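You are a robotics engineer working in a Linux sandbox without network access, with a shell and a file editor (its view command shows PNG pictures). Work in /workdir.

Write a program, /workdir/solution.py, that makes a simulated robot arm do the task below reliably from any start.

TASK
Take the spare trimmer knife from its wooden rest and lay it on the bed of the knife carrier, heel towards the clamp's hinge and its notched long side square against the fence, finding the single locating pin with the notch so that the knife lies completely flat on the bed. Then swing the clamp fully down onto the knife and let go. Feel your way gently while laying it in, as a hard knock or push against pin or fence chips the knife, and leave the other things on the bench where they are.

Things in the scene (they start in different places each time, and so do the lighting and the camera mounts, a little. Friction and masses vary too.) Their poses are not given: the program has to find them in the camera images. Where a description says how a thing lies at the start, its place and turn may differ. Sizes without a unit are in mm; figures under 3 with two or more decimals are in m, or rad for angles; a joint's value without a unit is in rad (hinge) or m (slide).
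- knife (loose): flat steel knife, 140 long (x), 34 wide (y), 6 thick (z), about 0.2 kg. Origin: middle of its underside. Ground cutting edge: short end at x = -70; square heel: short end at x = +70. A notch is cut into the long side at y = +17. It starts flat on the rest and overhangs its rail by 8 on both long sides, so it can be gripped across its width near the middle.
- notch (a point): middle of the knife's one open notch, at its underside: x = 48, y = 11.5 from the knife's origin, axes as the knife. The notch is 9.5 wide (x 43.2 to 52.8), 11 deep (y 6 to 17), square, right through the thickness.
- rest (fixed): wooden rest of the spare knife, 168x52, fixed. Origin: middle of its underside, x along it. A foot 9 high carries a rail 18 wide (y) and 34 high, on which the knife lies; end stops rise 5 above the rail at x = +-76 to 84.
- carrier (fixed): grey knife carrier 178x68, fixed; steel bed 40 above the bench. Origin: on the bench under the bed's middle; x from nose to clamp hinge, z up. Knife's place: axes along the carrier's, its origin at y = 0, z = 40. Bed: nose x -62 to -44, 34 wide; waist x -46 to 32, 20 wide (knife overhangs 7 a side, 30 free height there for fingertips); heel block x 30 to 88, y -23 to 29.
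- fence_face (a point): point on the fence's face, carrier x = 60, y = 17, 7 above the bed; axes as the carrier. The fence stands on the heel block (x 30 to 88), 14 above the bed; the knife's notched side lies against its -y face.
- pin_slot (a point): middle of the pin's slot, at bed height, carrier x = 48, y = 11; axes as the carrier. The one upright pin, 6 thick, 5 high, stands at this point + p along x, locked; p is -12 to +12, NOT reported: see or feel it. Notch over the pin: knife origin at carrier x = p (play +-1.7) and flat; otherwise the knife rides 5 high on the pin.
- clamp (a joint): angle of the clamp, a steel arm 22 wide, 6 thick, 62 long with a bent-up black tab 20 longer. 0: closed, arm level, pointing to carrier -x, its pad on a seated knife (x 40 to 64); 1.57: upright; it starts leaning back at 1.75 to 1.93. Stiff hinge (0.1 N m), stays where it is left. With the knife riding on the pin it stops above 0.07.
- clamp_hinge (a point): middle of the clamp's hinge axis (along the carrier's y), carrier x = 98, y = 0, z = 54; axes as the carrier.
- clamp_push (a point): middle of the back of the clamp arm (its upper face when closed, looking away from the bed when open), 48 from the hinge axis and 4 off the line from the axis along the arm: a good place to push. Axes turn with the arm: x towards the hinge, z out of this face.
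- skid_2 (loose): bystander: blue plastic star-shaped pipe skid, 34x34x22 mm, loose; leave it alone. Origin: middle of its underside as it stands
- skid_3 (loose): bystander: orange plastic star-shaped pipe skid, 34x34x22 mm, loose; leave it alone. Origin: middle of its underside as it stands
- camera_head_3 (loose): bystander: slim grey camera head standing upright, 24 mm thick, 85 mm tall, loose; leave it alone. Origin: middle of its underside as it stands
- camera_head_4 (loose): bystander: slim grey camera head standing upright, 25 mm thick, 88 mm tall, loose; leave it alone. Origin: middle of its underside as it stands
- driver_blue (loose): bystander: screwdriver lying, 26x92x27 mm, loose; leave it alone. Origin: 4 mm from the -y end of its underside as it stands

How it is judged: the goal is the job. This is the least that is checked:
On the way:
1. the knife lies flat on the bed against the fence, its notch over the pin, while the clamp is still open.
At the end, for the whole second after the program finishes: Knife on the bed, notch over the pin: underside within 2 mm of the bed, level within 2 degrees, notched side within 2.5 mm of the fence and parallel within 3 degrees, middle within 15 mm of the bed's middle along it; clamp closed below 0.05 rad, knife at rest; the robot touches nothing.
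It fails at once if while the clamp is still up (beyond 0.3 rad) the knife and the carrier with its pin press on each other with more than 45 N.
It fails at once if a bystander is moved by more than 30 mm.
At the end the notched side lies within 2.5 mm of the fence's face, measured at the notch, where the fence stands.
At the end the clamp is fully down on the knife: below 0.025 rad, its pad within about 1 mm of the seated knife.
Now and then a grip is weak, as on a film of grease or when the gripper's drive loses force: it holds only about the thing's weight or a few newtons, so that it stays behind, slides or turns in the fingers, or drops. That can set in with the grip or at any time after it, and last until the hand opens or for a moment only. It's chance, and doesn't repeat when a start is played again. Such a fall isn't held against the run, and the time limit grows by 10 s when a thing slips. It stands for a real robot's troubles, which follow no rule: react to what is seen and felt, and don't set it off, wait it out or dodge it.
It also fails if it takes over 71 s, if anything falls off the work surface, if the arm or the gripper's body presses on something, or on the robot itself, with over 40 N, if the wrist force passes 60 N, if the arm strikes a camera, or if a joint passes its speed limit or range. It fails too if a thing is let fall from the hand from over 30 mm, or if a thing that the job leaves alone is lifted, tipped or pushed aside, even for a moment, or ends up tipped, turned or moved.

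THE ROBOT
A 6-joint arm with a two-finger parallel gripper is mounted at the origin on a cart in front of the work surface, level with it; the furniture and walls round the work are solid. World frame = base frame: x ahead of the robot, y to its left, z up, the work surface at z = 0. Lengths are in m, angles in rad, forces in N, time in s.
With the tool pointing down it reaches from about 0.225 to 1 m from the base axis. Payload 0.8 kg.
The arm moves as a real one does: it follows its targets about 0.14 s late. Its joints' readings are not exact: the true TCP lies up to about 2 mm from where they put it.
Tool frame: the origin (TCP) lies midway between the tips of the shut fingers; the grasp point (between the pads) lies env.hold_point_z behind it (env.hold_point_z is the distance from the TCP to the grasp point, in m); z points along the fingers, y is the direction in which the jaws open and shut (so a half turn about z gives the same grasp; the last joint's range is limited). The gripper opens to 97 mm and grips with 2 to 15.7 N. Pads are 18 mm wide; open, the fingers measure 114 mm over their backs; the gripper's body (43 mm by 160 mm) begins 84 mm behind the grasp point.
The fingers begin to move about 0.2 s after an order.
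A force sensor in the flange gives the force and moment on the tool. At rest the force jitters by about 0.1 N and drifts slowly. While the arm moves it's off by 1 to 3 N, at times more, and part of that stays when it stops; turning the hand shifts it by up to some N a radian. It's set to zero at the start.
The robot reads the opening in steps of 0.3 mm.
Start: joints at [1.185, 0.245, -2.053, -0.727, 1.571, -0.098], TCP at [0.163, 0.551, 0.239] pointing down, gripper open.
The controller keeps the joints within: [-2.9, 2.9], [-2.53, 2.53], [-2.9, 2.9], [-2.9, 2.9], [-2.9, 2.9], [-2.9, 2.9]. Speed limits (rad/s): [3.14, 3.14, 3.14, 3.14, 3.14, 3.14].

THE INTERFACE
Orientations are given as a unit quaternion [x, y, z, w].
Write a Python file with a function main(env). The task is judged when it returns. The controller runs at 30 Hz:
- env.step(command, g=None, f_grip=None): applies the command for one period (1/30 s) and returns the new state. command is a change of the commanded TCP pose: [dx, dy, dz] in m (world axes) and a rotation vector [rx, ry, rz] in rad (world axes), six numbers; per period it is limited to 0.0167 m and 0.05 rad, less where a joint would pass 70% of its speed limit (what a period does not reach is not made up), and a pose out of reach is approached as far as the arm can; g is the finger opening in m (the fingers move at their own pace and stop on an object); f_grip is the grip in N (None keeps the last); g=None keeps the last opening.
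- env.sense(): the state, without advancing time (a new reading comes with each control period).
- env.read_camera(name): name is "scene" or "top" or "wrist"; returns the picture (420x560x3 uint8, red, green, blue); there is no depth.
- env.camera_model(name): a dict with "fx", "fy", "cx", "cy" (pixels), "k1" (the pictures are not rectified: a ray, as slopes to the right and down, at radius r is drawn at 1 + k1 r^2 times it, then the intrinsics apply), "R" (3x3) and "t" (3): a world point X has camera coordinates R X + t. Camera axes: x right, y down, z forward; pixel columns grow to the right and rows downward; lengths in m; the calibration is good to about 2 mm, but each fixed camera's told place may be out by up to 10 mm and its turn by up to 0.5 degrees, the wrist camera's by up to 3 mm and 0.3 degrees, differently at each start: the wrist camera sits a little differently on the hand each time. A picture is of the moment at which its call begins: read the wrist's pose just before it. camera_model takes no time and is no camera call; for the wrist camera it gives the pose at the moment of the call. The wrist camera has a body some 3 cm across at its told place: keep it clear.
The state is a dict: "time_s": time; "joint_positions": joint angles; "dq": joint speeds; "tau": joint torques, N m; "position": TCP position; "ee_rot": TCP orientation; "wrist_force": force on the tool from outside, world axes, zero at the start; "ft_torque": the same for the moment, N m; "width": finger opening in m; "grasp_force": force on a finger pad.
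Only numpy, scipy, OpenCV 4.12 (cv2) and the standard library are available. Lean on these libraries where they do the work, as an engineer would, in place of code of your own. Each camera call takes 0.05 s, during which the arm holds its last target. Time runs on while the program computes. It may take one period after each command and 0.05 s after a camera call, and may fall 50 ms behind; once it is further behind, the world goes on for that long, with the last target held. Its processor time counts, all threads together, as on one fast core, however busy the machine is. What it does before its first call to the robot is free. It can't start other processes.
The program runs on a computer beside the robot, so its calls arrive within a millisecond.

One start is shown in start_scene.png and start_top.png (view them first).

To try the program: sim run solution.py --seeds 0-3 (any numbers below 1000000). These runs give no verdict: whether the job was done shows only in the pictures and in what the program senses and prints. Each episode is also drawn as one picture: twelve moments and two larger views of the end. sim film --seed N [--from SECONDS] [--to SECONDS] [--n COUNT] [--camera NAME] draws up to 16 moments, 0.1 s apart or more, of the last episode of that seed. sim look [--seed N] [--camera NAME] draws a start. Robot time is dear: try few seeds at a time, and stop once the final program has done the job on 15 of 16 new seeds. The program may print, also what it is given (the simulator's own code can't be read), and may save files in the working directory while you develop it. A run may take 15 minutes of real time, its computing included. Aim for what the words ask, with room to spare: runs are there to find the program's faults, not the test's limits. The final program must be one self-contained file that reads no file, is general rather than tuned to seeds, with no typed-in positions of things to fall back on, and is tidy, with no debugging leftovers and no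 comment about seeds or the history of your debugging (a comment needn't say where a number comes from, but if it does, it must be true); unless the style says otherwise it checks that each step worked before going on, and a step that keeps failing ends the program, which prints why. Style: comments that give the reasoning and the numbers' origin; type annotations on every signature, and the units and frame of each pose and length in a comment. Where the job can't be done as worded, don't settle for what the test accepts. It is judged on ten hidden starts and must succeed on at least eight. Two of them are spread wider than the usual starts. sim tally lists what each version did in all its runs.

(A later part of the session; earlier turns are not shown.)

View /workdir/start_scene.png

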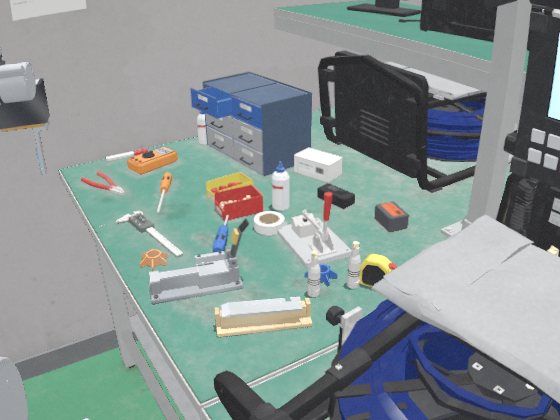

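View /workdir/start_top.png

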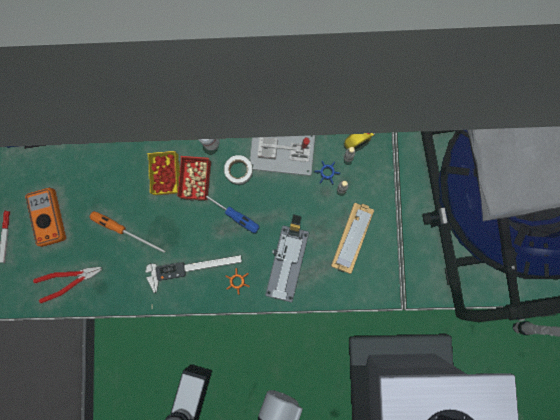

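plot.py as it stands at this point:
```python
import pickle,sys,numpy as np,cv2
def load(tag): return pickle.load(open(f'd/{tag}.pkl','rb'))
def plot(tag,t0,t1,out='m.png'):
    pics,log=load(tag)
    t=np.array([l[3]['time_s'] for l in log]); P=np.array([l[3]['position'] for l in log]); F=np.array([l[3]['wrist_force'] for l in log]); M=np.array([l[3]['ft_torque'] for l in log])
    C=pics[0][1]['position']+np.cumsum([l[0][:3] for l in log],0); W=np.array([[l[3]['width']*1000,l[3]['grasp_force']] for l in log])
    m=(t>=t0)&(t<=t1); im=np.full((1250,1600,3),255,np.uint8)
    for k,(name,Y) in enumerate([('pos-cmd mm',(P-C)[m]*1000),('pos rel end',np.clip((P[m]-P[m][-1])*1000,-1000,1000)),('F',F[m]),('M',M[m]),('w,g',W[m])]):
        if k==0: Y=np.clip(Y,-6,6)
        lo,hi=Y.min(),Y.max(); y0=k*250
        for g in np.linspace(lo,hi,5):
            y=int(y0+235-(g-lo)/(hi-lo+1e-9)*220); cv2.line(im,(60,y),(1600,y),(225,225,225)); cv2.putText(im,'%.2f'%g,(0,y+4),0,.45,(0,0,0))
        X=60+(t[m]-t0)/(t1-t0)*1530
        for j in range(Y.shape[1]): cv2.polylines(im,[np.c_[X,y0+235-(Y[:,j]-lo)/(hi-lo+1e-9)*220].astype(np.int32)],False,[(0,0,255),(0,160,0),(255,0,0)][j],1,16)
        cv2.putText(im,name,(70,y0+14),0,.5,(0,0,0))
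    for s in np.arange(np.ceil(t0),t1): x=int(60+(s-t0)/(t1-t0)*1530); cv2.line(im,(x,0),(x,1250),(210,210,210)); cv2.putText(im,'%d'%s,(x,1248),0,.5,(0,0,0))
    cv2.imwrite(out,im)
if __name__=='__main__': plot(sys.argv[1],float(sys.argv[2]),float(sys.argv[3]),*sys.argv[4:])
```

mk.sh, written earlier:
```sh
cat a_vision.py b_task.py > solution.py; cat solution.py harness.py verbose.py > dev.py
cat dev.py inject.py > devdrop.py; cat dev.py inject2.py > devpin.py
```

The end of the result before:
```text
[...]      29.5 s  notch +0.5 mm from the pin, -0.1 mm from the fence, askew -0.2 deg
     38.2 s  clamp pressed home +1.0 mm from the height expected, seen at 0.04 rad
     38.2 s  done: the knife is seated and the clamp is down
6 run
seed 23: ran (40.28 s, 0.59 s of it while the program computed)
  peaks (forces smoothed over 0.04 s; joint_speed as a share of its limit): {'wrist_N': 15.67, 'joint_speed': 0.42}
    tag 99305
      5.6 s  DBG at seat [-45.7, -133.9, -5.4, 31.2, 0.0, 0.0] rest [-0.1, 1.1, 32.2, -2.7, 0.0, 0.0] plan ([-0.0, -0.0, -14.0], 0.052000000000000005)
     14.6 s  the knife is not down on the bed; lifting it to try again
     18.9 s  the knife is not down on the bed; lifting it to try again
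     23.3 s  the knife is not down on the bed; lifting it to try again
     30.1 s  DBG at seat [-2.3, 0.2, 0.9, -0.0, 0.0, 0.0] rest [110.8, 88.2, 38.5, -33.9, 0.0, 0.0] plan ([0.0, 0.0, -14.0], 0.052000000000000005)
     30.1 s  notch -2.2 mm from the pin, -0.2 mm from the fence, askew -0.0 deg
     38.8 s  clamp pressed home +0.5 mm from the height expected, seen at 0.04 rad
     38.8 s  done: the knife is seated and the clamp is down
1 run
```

```bash
cd /workdir; sed -i 's/^BUMP = 11.0 .*/BUMP = 13.0      # N of change within 0.13 s that is a collision; moving and turning alone give up to 7 (measured)/' b_task.py; sh mk.sh; python3 -c "
from plot import *
a=[load(t)[0][-1][3][...,::-1] for t in ('90487','88612')]
cv2.imwrite('m.png',cv2.resize(np.hstack(a),None,fx=1.6,fy=1.6,interpolation=cv2.INTER_CUBIC))"; sim run solution.py --seeds 100-107 | grep -v printed
```

View /workdir/m.png

```text
seed 100: ran (28.13 s, 1.18 s of it while the program computed)
  peaks (forces smoothed over 0.04 s; joint_speed as a share of its limit): {'wrist_N': 14.8, 'joint_speed': 0.21}
      4.5 s  the pin stands +2.0 mm from the middle of its slot
     12.3 s  the knife has slid -7.3 mm in the fingers
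     18.3 s  notch +0.4 mm from the pin, -0.2 mm from the fence, askew -0.1 deg
     26.8 s  clamp pressed home +1.4 mm from the height expected, seen at 0.06 rad
     26.8 s  done: the knife is seated and the clamp is down
seed 101: ran (28.44 s, 1.62 s of it while the program computed)
  peaks (forces smoothed over 0.04 s; joint_speed as a share of its limit): {'wrist_N': 14.1, 'joint_speed': 0.27}
      4.6 s  the pin stands -11.6 mm from the middle of its slot
     18.4 s  notch +0.4 mm from the pin, +0.1 mm from the fence, askew -0.5 deg
     27.1 s  clamp pressed home +1.0 mm from the height expected, seen at 0.02 rad
     27.1 s  done: the knife is seated and the clamp is down
seed 102: ran (28.77 s, 2.52 s of it while the program computed)
  peaks (forces smoothed over 0.04 s; joint_speed as a share of its limit): {'wrist_N': 13.97, 'joint_speed': 0.31}
      5.9 s  the pin stands +1.0 mm from the middle of its slot
     18.9 s  notch +0.5 mm from the pin, -0.4 mm from the fence, askew +0.1 deg
     27.4 s  clamp pressed home +1.1 mm from the height expected, seen at 0.06 rad
     27.4 s  done: the knife is seated and the clamp is down
seed 103: ran (28.26 s, 2.04 s of it while the program computed)
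  peaks (forces smoothed over 0.04 s; joint_speed as a share of its limit): {'wrist_N': 15.67, 'joint_speed': 0.2}
      5.0 s  the pin stands +11.3 mm from the middle of its slot
     18.4 s  notch +0.3 mm from the pin, -0.3 mm from the fence, askew +0.0 deg
     26.9 s  clamp pressed home +1.6 mm from the height expected, seen at 0.04 rad
     26.9 s  done: the knife is seated and the clamp is down
seed 104: ran (29.01 s, 2.02 s of it while the program computed)
  peaks (forces smoothed over 0.04 s; joint_speed as a share of its limit): {'wrist_N': 13.56, 'joint_speed': 0.22}
      4.5 s  the pin stands -9.2 mm from the middle of its slot
     18.8 s  notch +0.5 mm from the pin, -0.1 mm from the fence, askew -0.6 deg
     27.7 s  clamp pressed home +1.1 mm from the height expected, seen at 0.02 rad
     27.7 s  done: the knife is seated and the clamp is down
seed 105: ran (28.43 s, 1.55 s of it while the program computed)
  peaks (forces smoothed over 0.04 s; joint_speed as a share of its limit): {'wrist_N': 10.89, 'joint_speed': 0.28}
      4.2 s  the pin stands -5.7 mm from the middle of its slot
     18.5 s  notch +0.4 mm from the pin, -0.4 mm from the fence, askew -0.1 deg
     27.1 s  clamp pressed home +1.7 mm from the height expected, seen at 0.04 rad
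     27.1 s  done: the knife is seated and the clamp is down
seed 106: ran (30.55 s, 3.43 s of it while the program computed)
  peaks (forces smoothed over 0.04 s; joint_speed as a share of its limit): {'wrist_N': 15.32, 'joint_speed': 0.2}
      6.5 s  the pin stands -8.4 mm from the middle of its slot
     20.5 s  notch +0.5 mm from the pin, +0.1 mm from the fence, askew -0.9 deg
     29.2 s  clamp pressed home +0.6 mm from the height expected, seen at 0.04 rad
     29.2 s  done: the knife is seated and the clamp is down
seed 107: ran (28.31 s, 1.43 s of it while the program computed)
  peaks (forces smoothed over 0.04 s; joint_speed as a share of its limit): {'wrist_N': 9.93, 'joint_speed': 0.27}
      4.7 s  the pin stands -9.4 mm from the middle of its slot
     18.5 s  notch +0.6 mm from the pin, -0.2 mm from the fence, askew -0.1 deg
     27.0 s  clamp pressed home +1.7 mm from the height expected, seen at 0.04 rad
     27.0 s  done: the knife is seated and the clamp is down
seed 100 drawn, picture: /workdir/pics/film_45_100.png
seed 101 drawn, picture: /workdir/pics/film_45_101.png
seed 102 drawn, picture: /workdir/pics/film_45_102.png
seed 103 drawn, picture: /workdir/pics/film_45_103.png
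seed 104 drawn, picture: /workdir/pics/film_45_104.png
seed 105 drawn, picture: /workdir/pics/film_45_105.png
seed 106 drawn, picture: /workdir/pics/film_45_106.png
seed 107 drawn, picture: /workdir/pics/film_45_107.png
8 run
```

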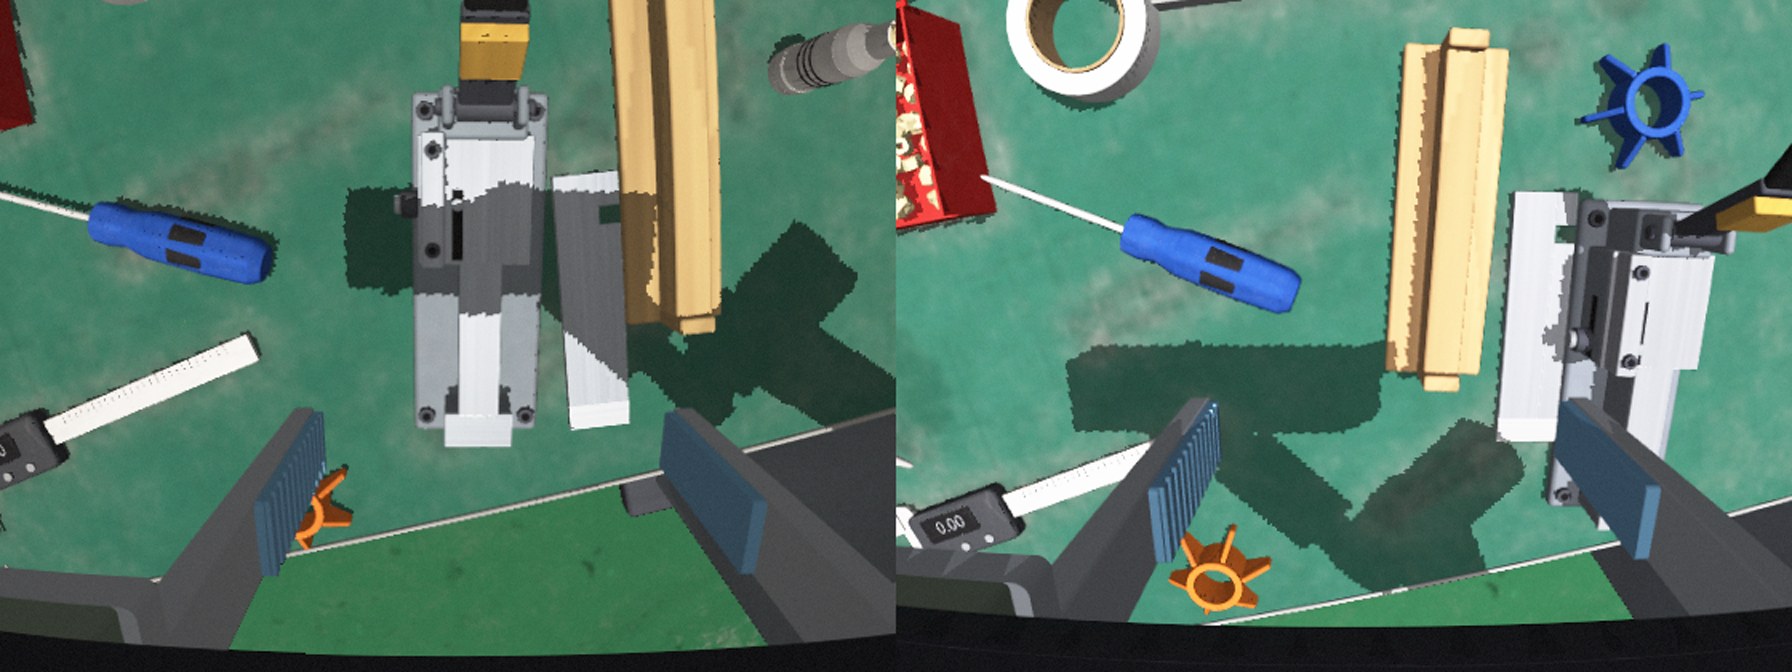

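```bash
cd /workdir; sim run solution.py --seeds 108-115 | grep -v -e printed -e drawn; cat dev.py - > devclamp.py <<'E'
_cc=Job.close_clamp
def _c(s):
    _cc(s); a=s.arm; h=s.carrier@pose(*HINGE)
    a.follow([h@pose(-.042,0,.03),h@pose(-.042,0,.011)],speed=.08,width=0); z=a.hold(15)
    for i in range(200):
        a.nudge(-UP*.00005); f=(a.state['wrist_force']-z)[2]
        if a.state['grasp_force']>0.05 or f>1: print('RE-PRESS z %.2f F %.1f'%(relative(h,a.hand)[2,3]/MM-4,f))
        if f>9: break
    a.lift_off(.02)
Job.close_clamp=_c
E
sim run devclamp.py --seeds 102 | grep -e RE-PRESS -e clamp; ls pics | tail -12
```

View /workdir/pics/film_45_100.png

```text
seed 108: ran (27.46 s, 1.04 s of it while the program computed)
  peaks (forces smoothed over 0.04 s; joint_speed as a share of its limit): {'wrist_N': 12.38, 'joint_speed': 0.22}
      4.3 s  the pin stands -9.2 mm from the middle of its slot
     17.6 s  notch +0.4 mm from the pin, -0.1 mm from the fence, askew -0.3 deg
     26.1 s  clamp pressed home +1.5 mm from the height expected, seen at 0.04 rad
     26.1 s  done: the knife is seated and the clamp is down
seed 109: ran (30.14 s, 1.93 s of it while the program computed)
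  peaks (forces smoothed over 0.04 s; joint_speed as a share of its limit): {'wrist_N': 14.34, 'joint_speed': 0.21}
      5.4 s  the pin stands -7.1 mm from the middle of its slot
     20.2 s  notch +0.5 mm from the pin, +0.2 mm from the fence, askew -0.4 deg
     28.8 s  clamp pressed home +1.2 mm from the height expected, seen at 0.02 rad
     28.8 s  done: the knife is seated and the clamp is down
seed 110: ran (30.44 s, 3.26 s of it while the program computed)
  peaks (forces smoothed over 0.04 s; joint_speed as a share of its limit): {'wrist_N': 15.21, 'joint_speed': 0.47}
      6.1 s  the pin stands +10.5 mm from the middle of its slot
     20.2 s  notch -0.3 mm from the pin, -0.4 mm from the fence, askew +0.1 deg
     29.0 s  clamp pressed home +0.6 mm from the height expected, seen at 0.04 rad
     29.0 s  done: the knife is seated and the clamp is down
seed 111: ran (28.47 s, 2.02 s of it while the program computed)
  peaks (forces smoothed over 0.04 s; joint_speed as a share of its limit): {'wrist_N': 11.27, 'joint_speed': 0.27}
      5.3 s  the pin stands -1.6 mm from the middle of its slot
     18.8 s  notch +0.3 mm from the pin, -0.1 mm from the fence, askew -0.0 deg
     27.1 s  clamp pressed home +2.2 mm from the height expected, seen at 0.04 rad
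     27.1 s  done: the knife is seated and the clamp is down
seed 112: ran (29.32 s, 2.17 s of it while the program computed)
  peaks (forces smoothed over 0.04 s; joint_speed as a share of its limit): {'wrist_N': 12.55, 'joint_speed': 0.23}
      4.8 s  the pin stands +6.9 mm from the middle of its slot
     19.2 s  notch +0.5 mm from the pin, -0.3 mm from the fence, askew +0.1 deg
     27.9 s  clamp pressed home +1.3 mm from the height expected, seen at 0.04 rad
     27.9 s  done: the knife is seated and the clamp is down
seed 113: ran (27.47 s, 1.04 s of it while the program computed)
  peaks (forces smoothed over 0.04 s; joint_speed as a share of its limit): {'wrist_N': 13.48, 'joint_speed': 0.31}
      4.1 s  the pin stands -0.6 mm from the middle of its slot
     15.4 s  the knife has slid -4.4 mm in the fingers
     17.6 s  notch +0.8 mm from the pin, +0.2 mm from the fence, askew -0.3 deg
     26.1 s  clamp pressed home +1.5 mm from the height expected, seen at 0.00 rad
     26.1 s  done: the knife is seated and the clamp is down
seed 114: ran (28.23 s, 2.08 s of it while the program computed)
  peaks (forces smoothed over 0.04 s; joint_speed as a share of its limit): {'wrist_N': 13.88, 'joint_speed': 0.21}
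      5.3 s  the pin stands -8.0 mm from the middle of its slot
     18.3 s  notch +0.6 mm from the pin, -0.1 mm from the fence, askew -0.1 deg
     26.9 s  clamp pressed home +1.5 mm from the height expected, seen at 0.06 rad
     26.9 s  done: the knife is seated and the clamp is down
seed 115: ran (27.87 s, 1.62 s of it while the program computed)
  peaks (forces smoothed over 0.04 s; joint_speed as a share of its limit): {'wrist_N': 15.66, 'joint_speed': 0.2}
      4.9 s  the pin stands +6.2 mm from the middle of its slot
     18.0 s  notch +0.5 mm from the pin, +0.1 mm from the fence, askew -0.3 deg
     26.5 s  clamp pressed home +1.4 mm from the height expected, seen at 0.04 rad
     26.5 s  done: the knife is seated and the clamp is down
8 run
     25.6 s  clamp pressed home +1.1 mm from the height expected, seen at 0.06 rad
    RE-PRESS z 1.14 F 0.4
    RE-PRESS z 1.13 F 1.4
    RE-PRESS z 1.13 F 1.6
    RE-PRESS z 1.12 F 2.2
    RE-PRESS z 1.12 F 2.8
    RE-PRESS z 1.11 F 3.4
    RE-PRESS z 1.11 F 4.3
    RE-PRESS z 1.10 F 5.0
    RE-PRESS z 1.10 F 5.8
    RE-PRESS z 1.10 F 5.5
    RE-PRESS z 1.10 F 6.2
    RE-PRESS z 1.09 F 6.9
    RE-PRESS z 1.09 F 6.9
    RE-PRESS z 1.09 F 7.4
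    RE-PRESS z 1.09 F 8.0
    RE-PRESS z 1.09 F 8.2
    RE-PRESS z 1.09 F 8.7
    RE-PRESS z 1.08 F 9.0
    RE-PRESS z 1.08 F 9.6
     32.9 s  done: the knife is seated and the clamp is down
look_23.png
look_24.png
look_25.png
look_26.png
look_3.png
look_4.png
look_5.png
look_6.png
look_7.png
look_8.png
look_9.png
part_0_0.png
```

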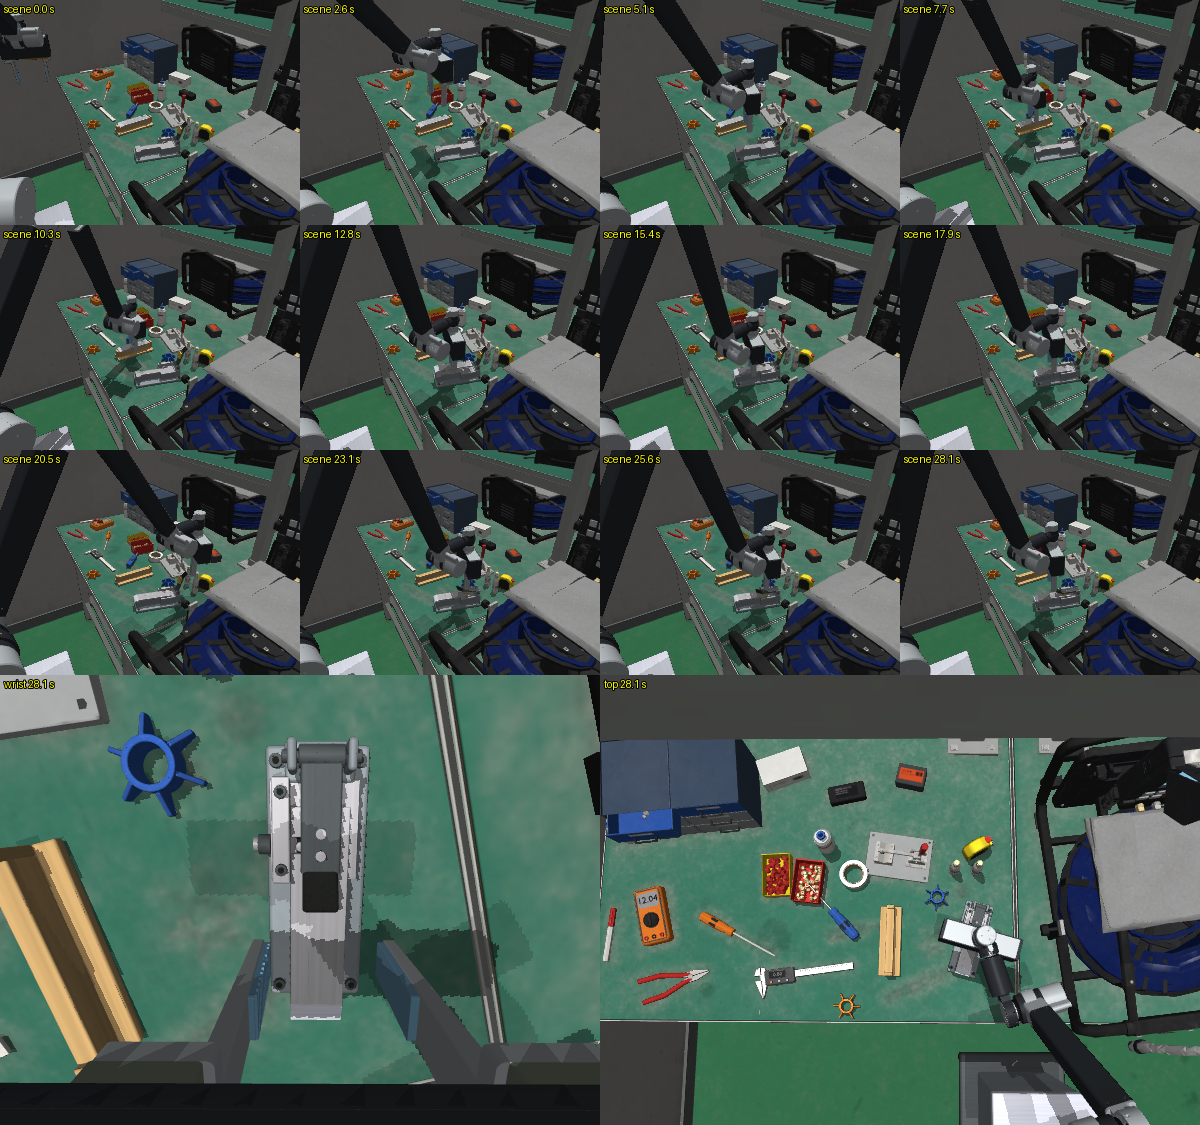

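```bash
cd /workdir; python3 - <<'E'
import cv2,glob,numpy as np,subprocess,os
W=[];T=[]
for s in range(100,116):
    f=sorted(glob.glob(f'pics/film_*_{s}.png'),key=os.path.getmtime)[0]; im=cv2.imread(f)
    W.append(im[705:1045,215:415])
    p=subprocess.run(['sim','look','--seed',str(s),'--camera','top'],capture_output=True,text=True).stdout.split()[-1]
    a=cv2.resize(cv2.imread(p),(600,450)); b=im[675:,600:]
    T.append(np.hstack([a[120:350,215:445],b[120:350,215:445]]))
cv2.imwrite('m.png',np.vstack([np.hstack(W[:8]),np.hstack(W[8:])]))
cv2.imwrite('m2.png',np.vstack([np.hstack(T[i:i+4]) for i in range(0,16,4)]))
E
sim tally solution.py; grep -n -i -e seed -e dbg -e lambda -e 'open(' solution.py; awk 'length>120' solution.py; wc -l solution.py
```

View /workdir/m.png

View /workdir/m2.png

```text
version 1, probe.py: 1 runs, on seeds 0; peak wrist force 0 N, highest fall 0 mm, largest shift of a thing to be left alone 0 mm
version 2, probe.py: 1 runs, on seeds 0; peak wrist force 1 N, highest fall 0 mm, largest shift of a thing to be left alone 0 mm
version 3, dev.py: 2 runs, on seeds 0-1; peak wrist force 60 N, highest fall 0 mm, largest shift of a thing to be left alone 0 mm
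version 4, dev.py: 4 runs, on seeds 0-3; peak wrist force 21 N, highest fall 0 mm, largest shift of a thing to be left alone 0 mm
version 5, dev.py: 6 runs, on seeds 1-6; peak wrist force 16 N, highest fall 0 mm, largest shift of a thing to be left alone 0 mm
version 6, dev.py: 6 runs, on seeds 1-2,4,7-9; peak wrist force 16 N, highest fall 0 mm, largest shift of a thing to be left alone 0 mm
version 7, devdrop.py: 4 runs, on seeds 10-13; peak wrist force 23 N, highest fall 19 mm, largest shift of a thing to be left alone 7 mm
version 8, devdrop.py: 6 runs, on seeds 10-11,13-16; peak wrist force 34 N, highest fall 81 mm, largest shift of a thing to be left alone 9 mm
version 9, devdrop.py: 6 runs, on seeds 17-22; peak wrist force 16 N, highest fall 84 mm, largest shift of a thing to be left alone 0 mm
version 10, devpin.py: 1 runs, on seeds 23; peak wrist force 16 N, highest fall 0 mm, largest shift of a thing to be left alone 0 mm
version 11, solution.py as it stands: 16 runs, on seeds 100-115; peak wrist force 16 N, highest fall 0 mm, largest shift of a thing to be left alone 0 mm
version 12, devclamp.py: 1 runs, on seeds 102; peak wrist force 12 N, highest fall 0 mm, largest shift of a thing to be left alone 0 mm
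1068 solution.py
```

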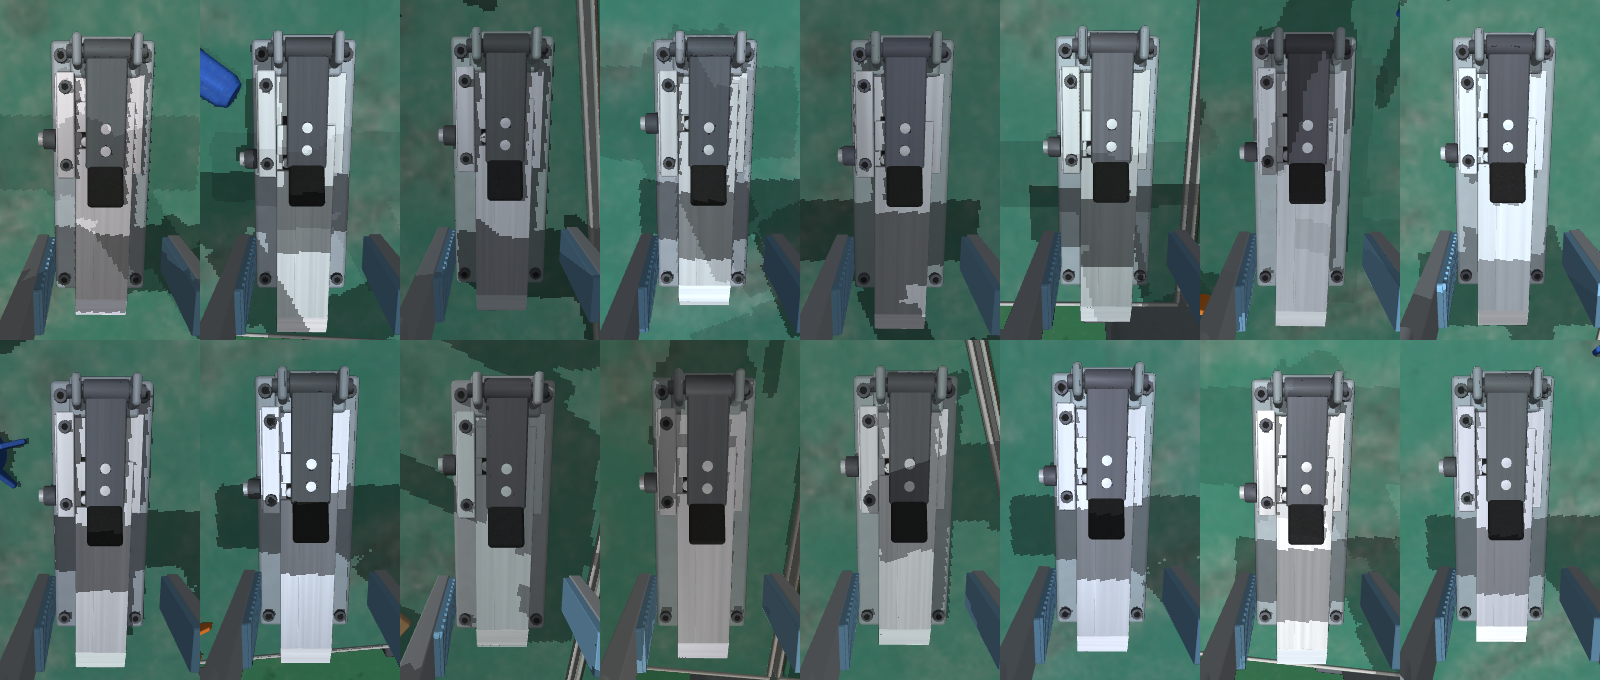

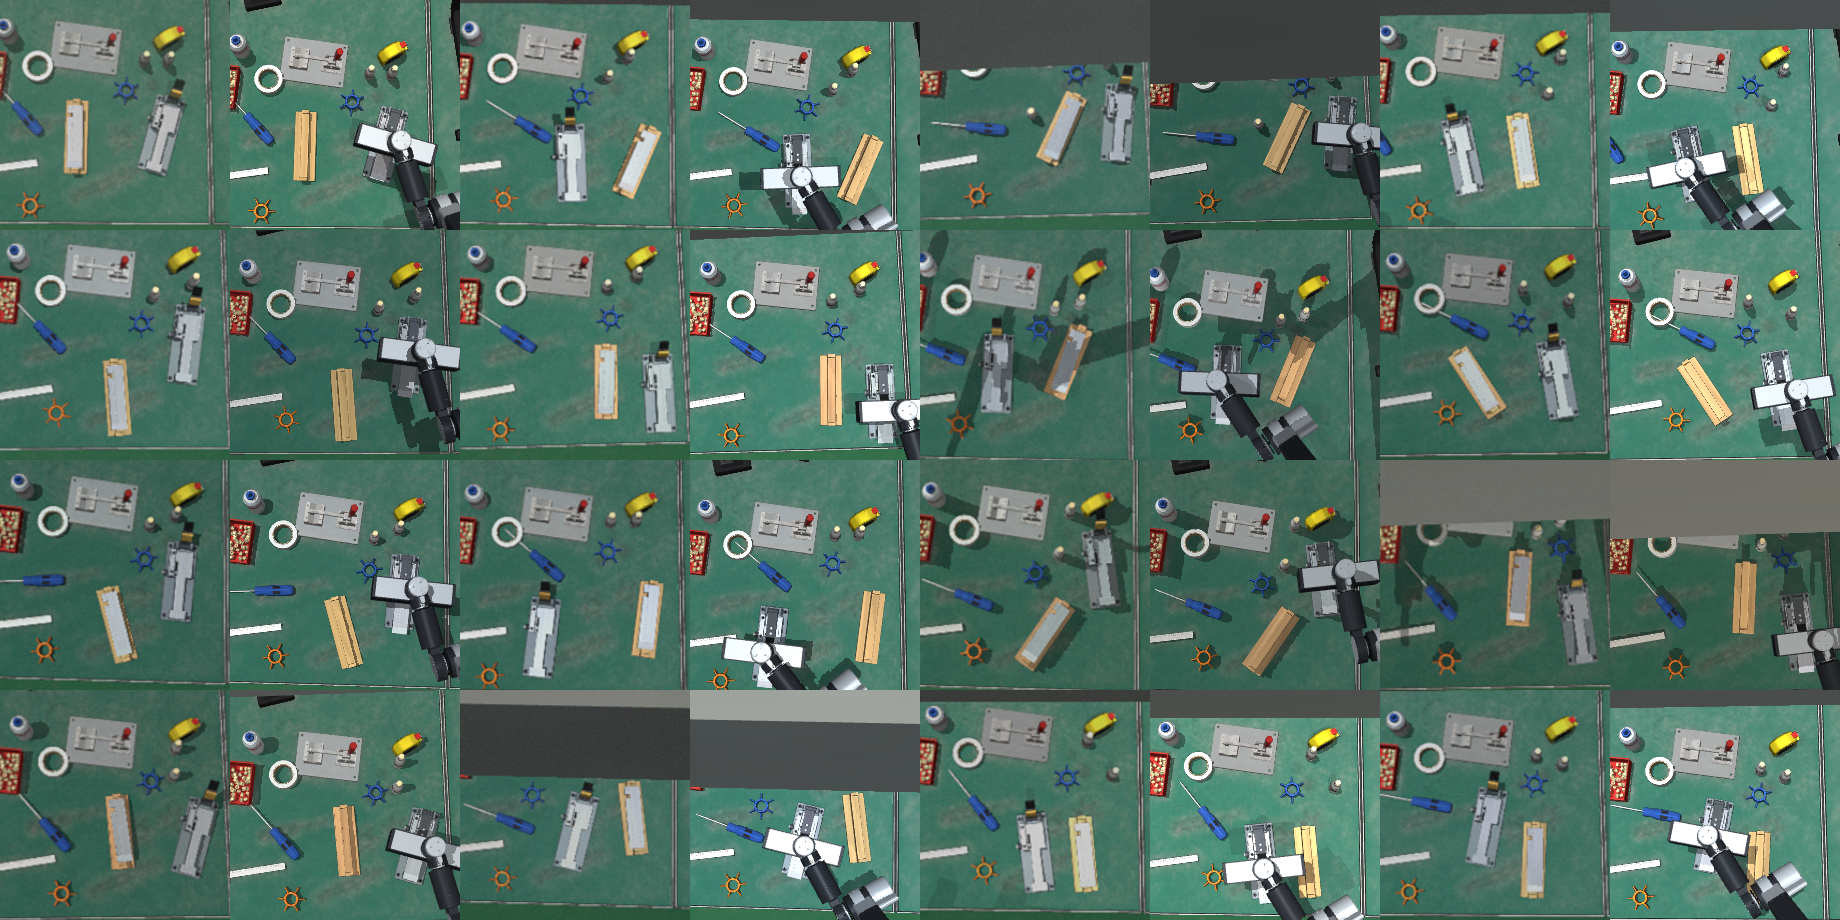

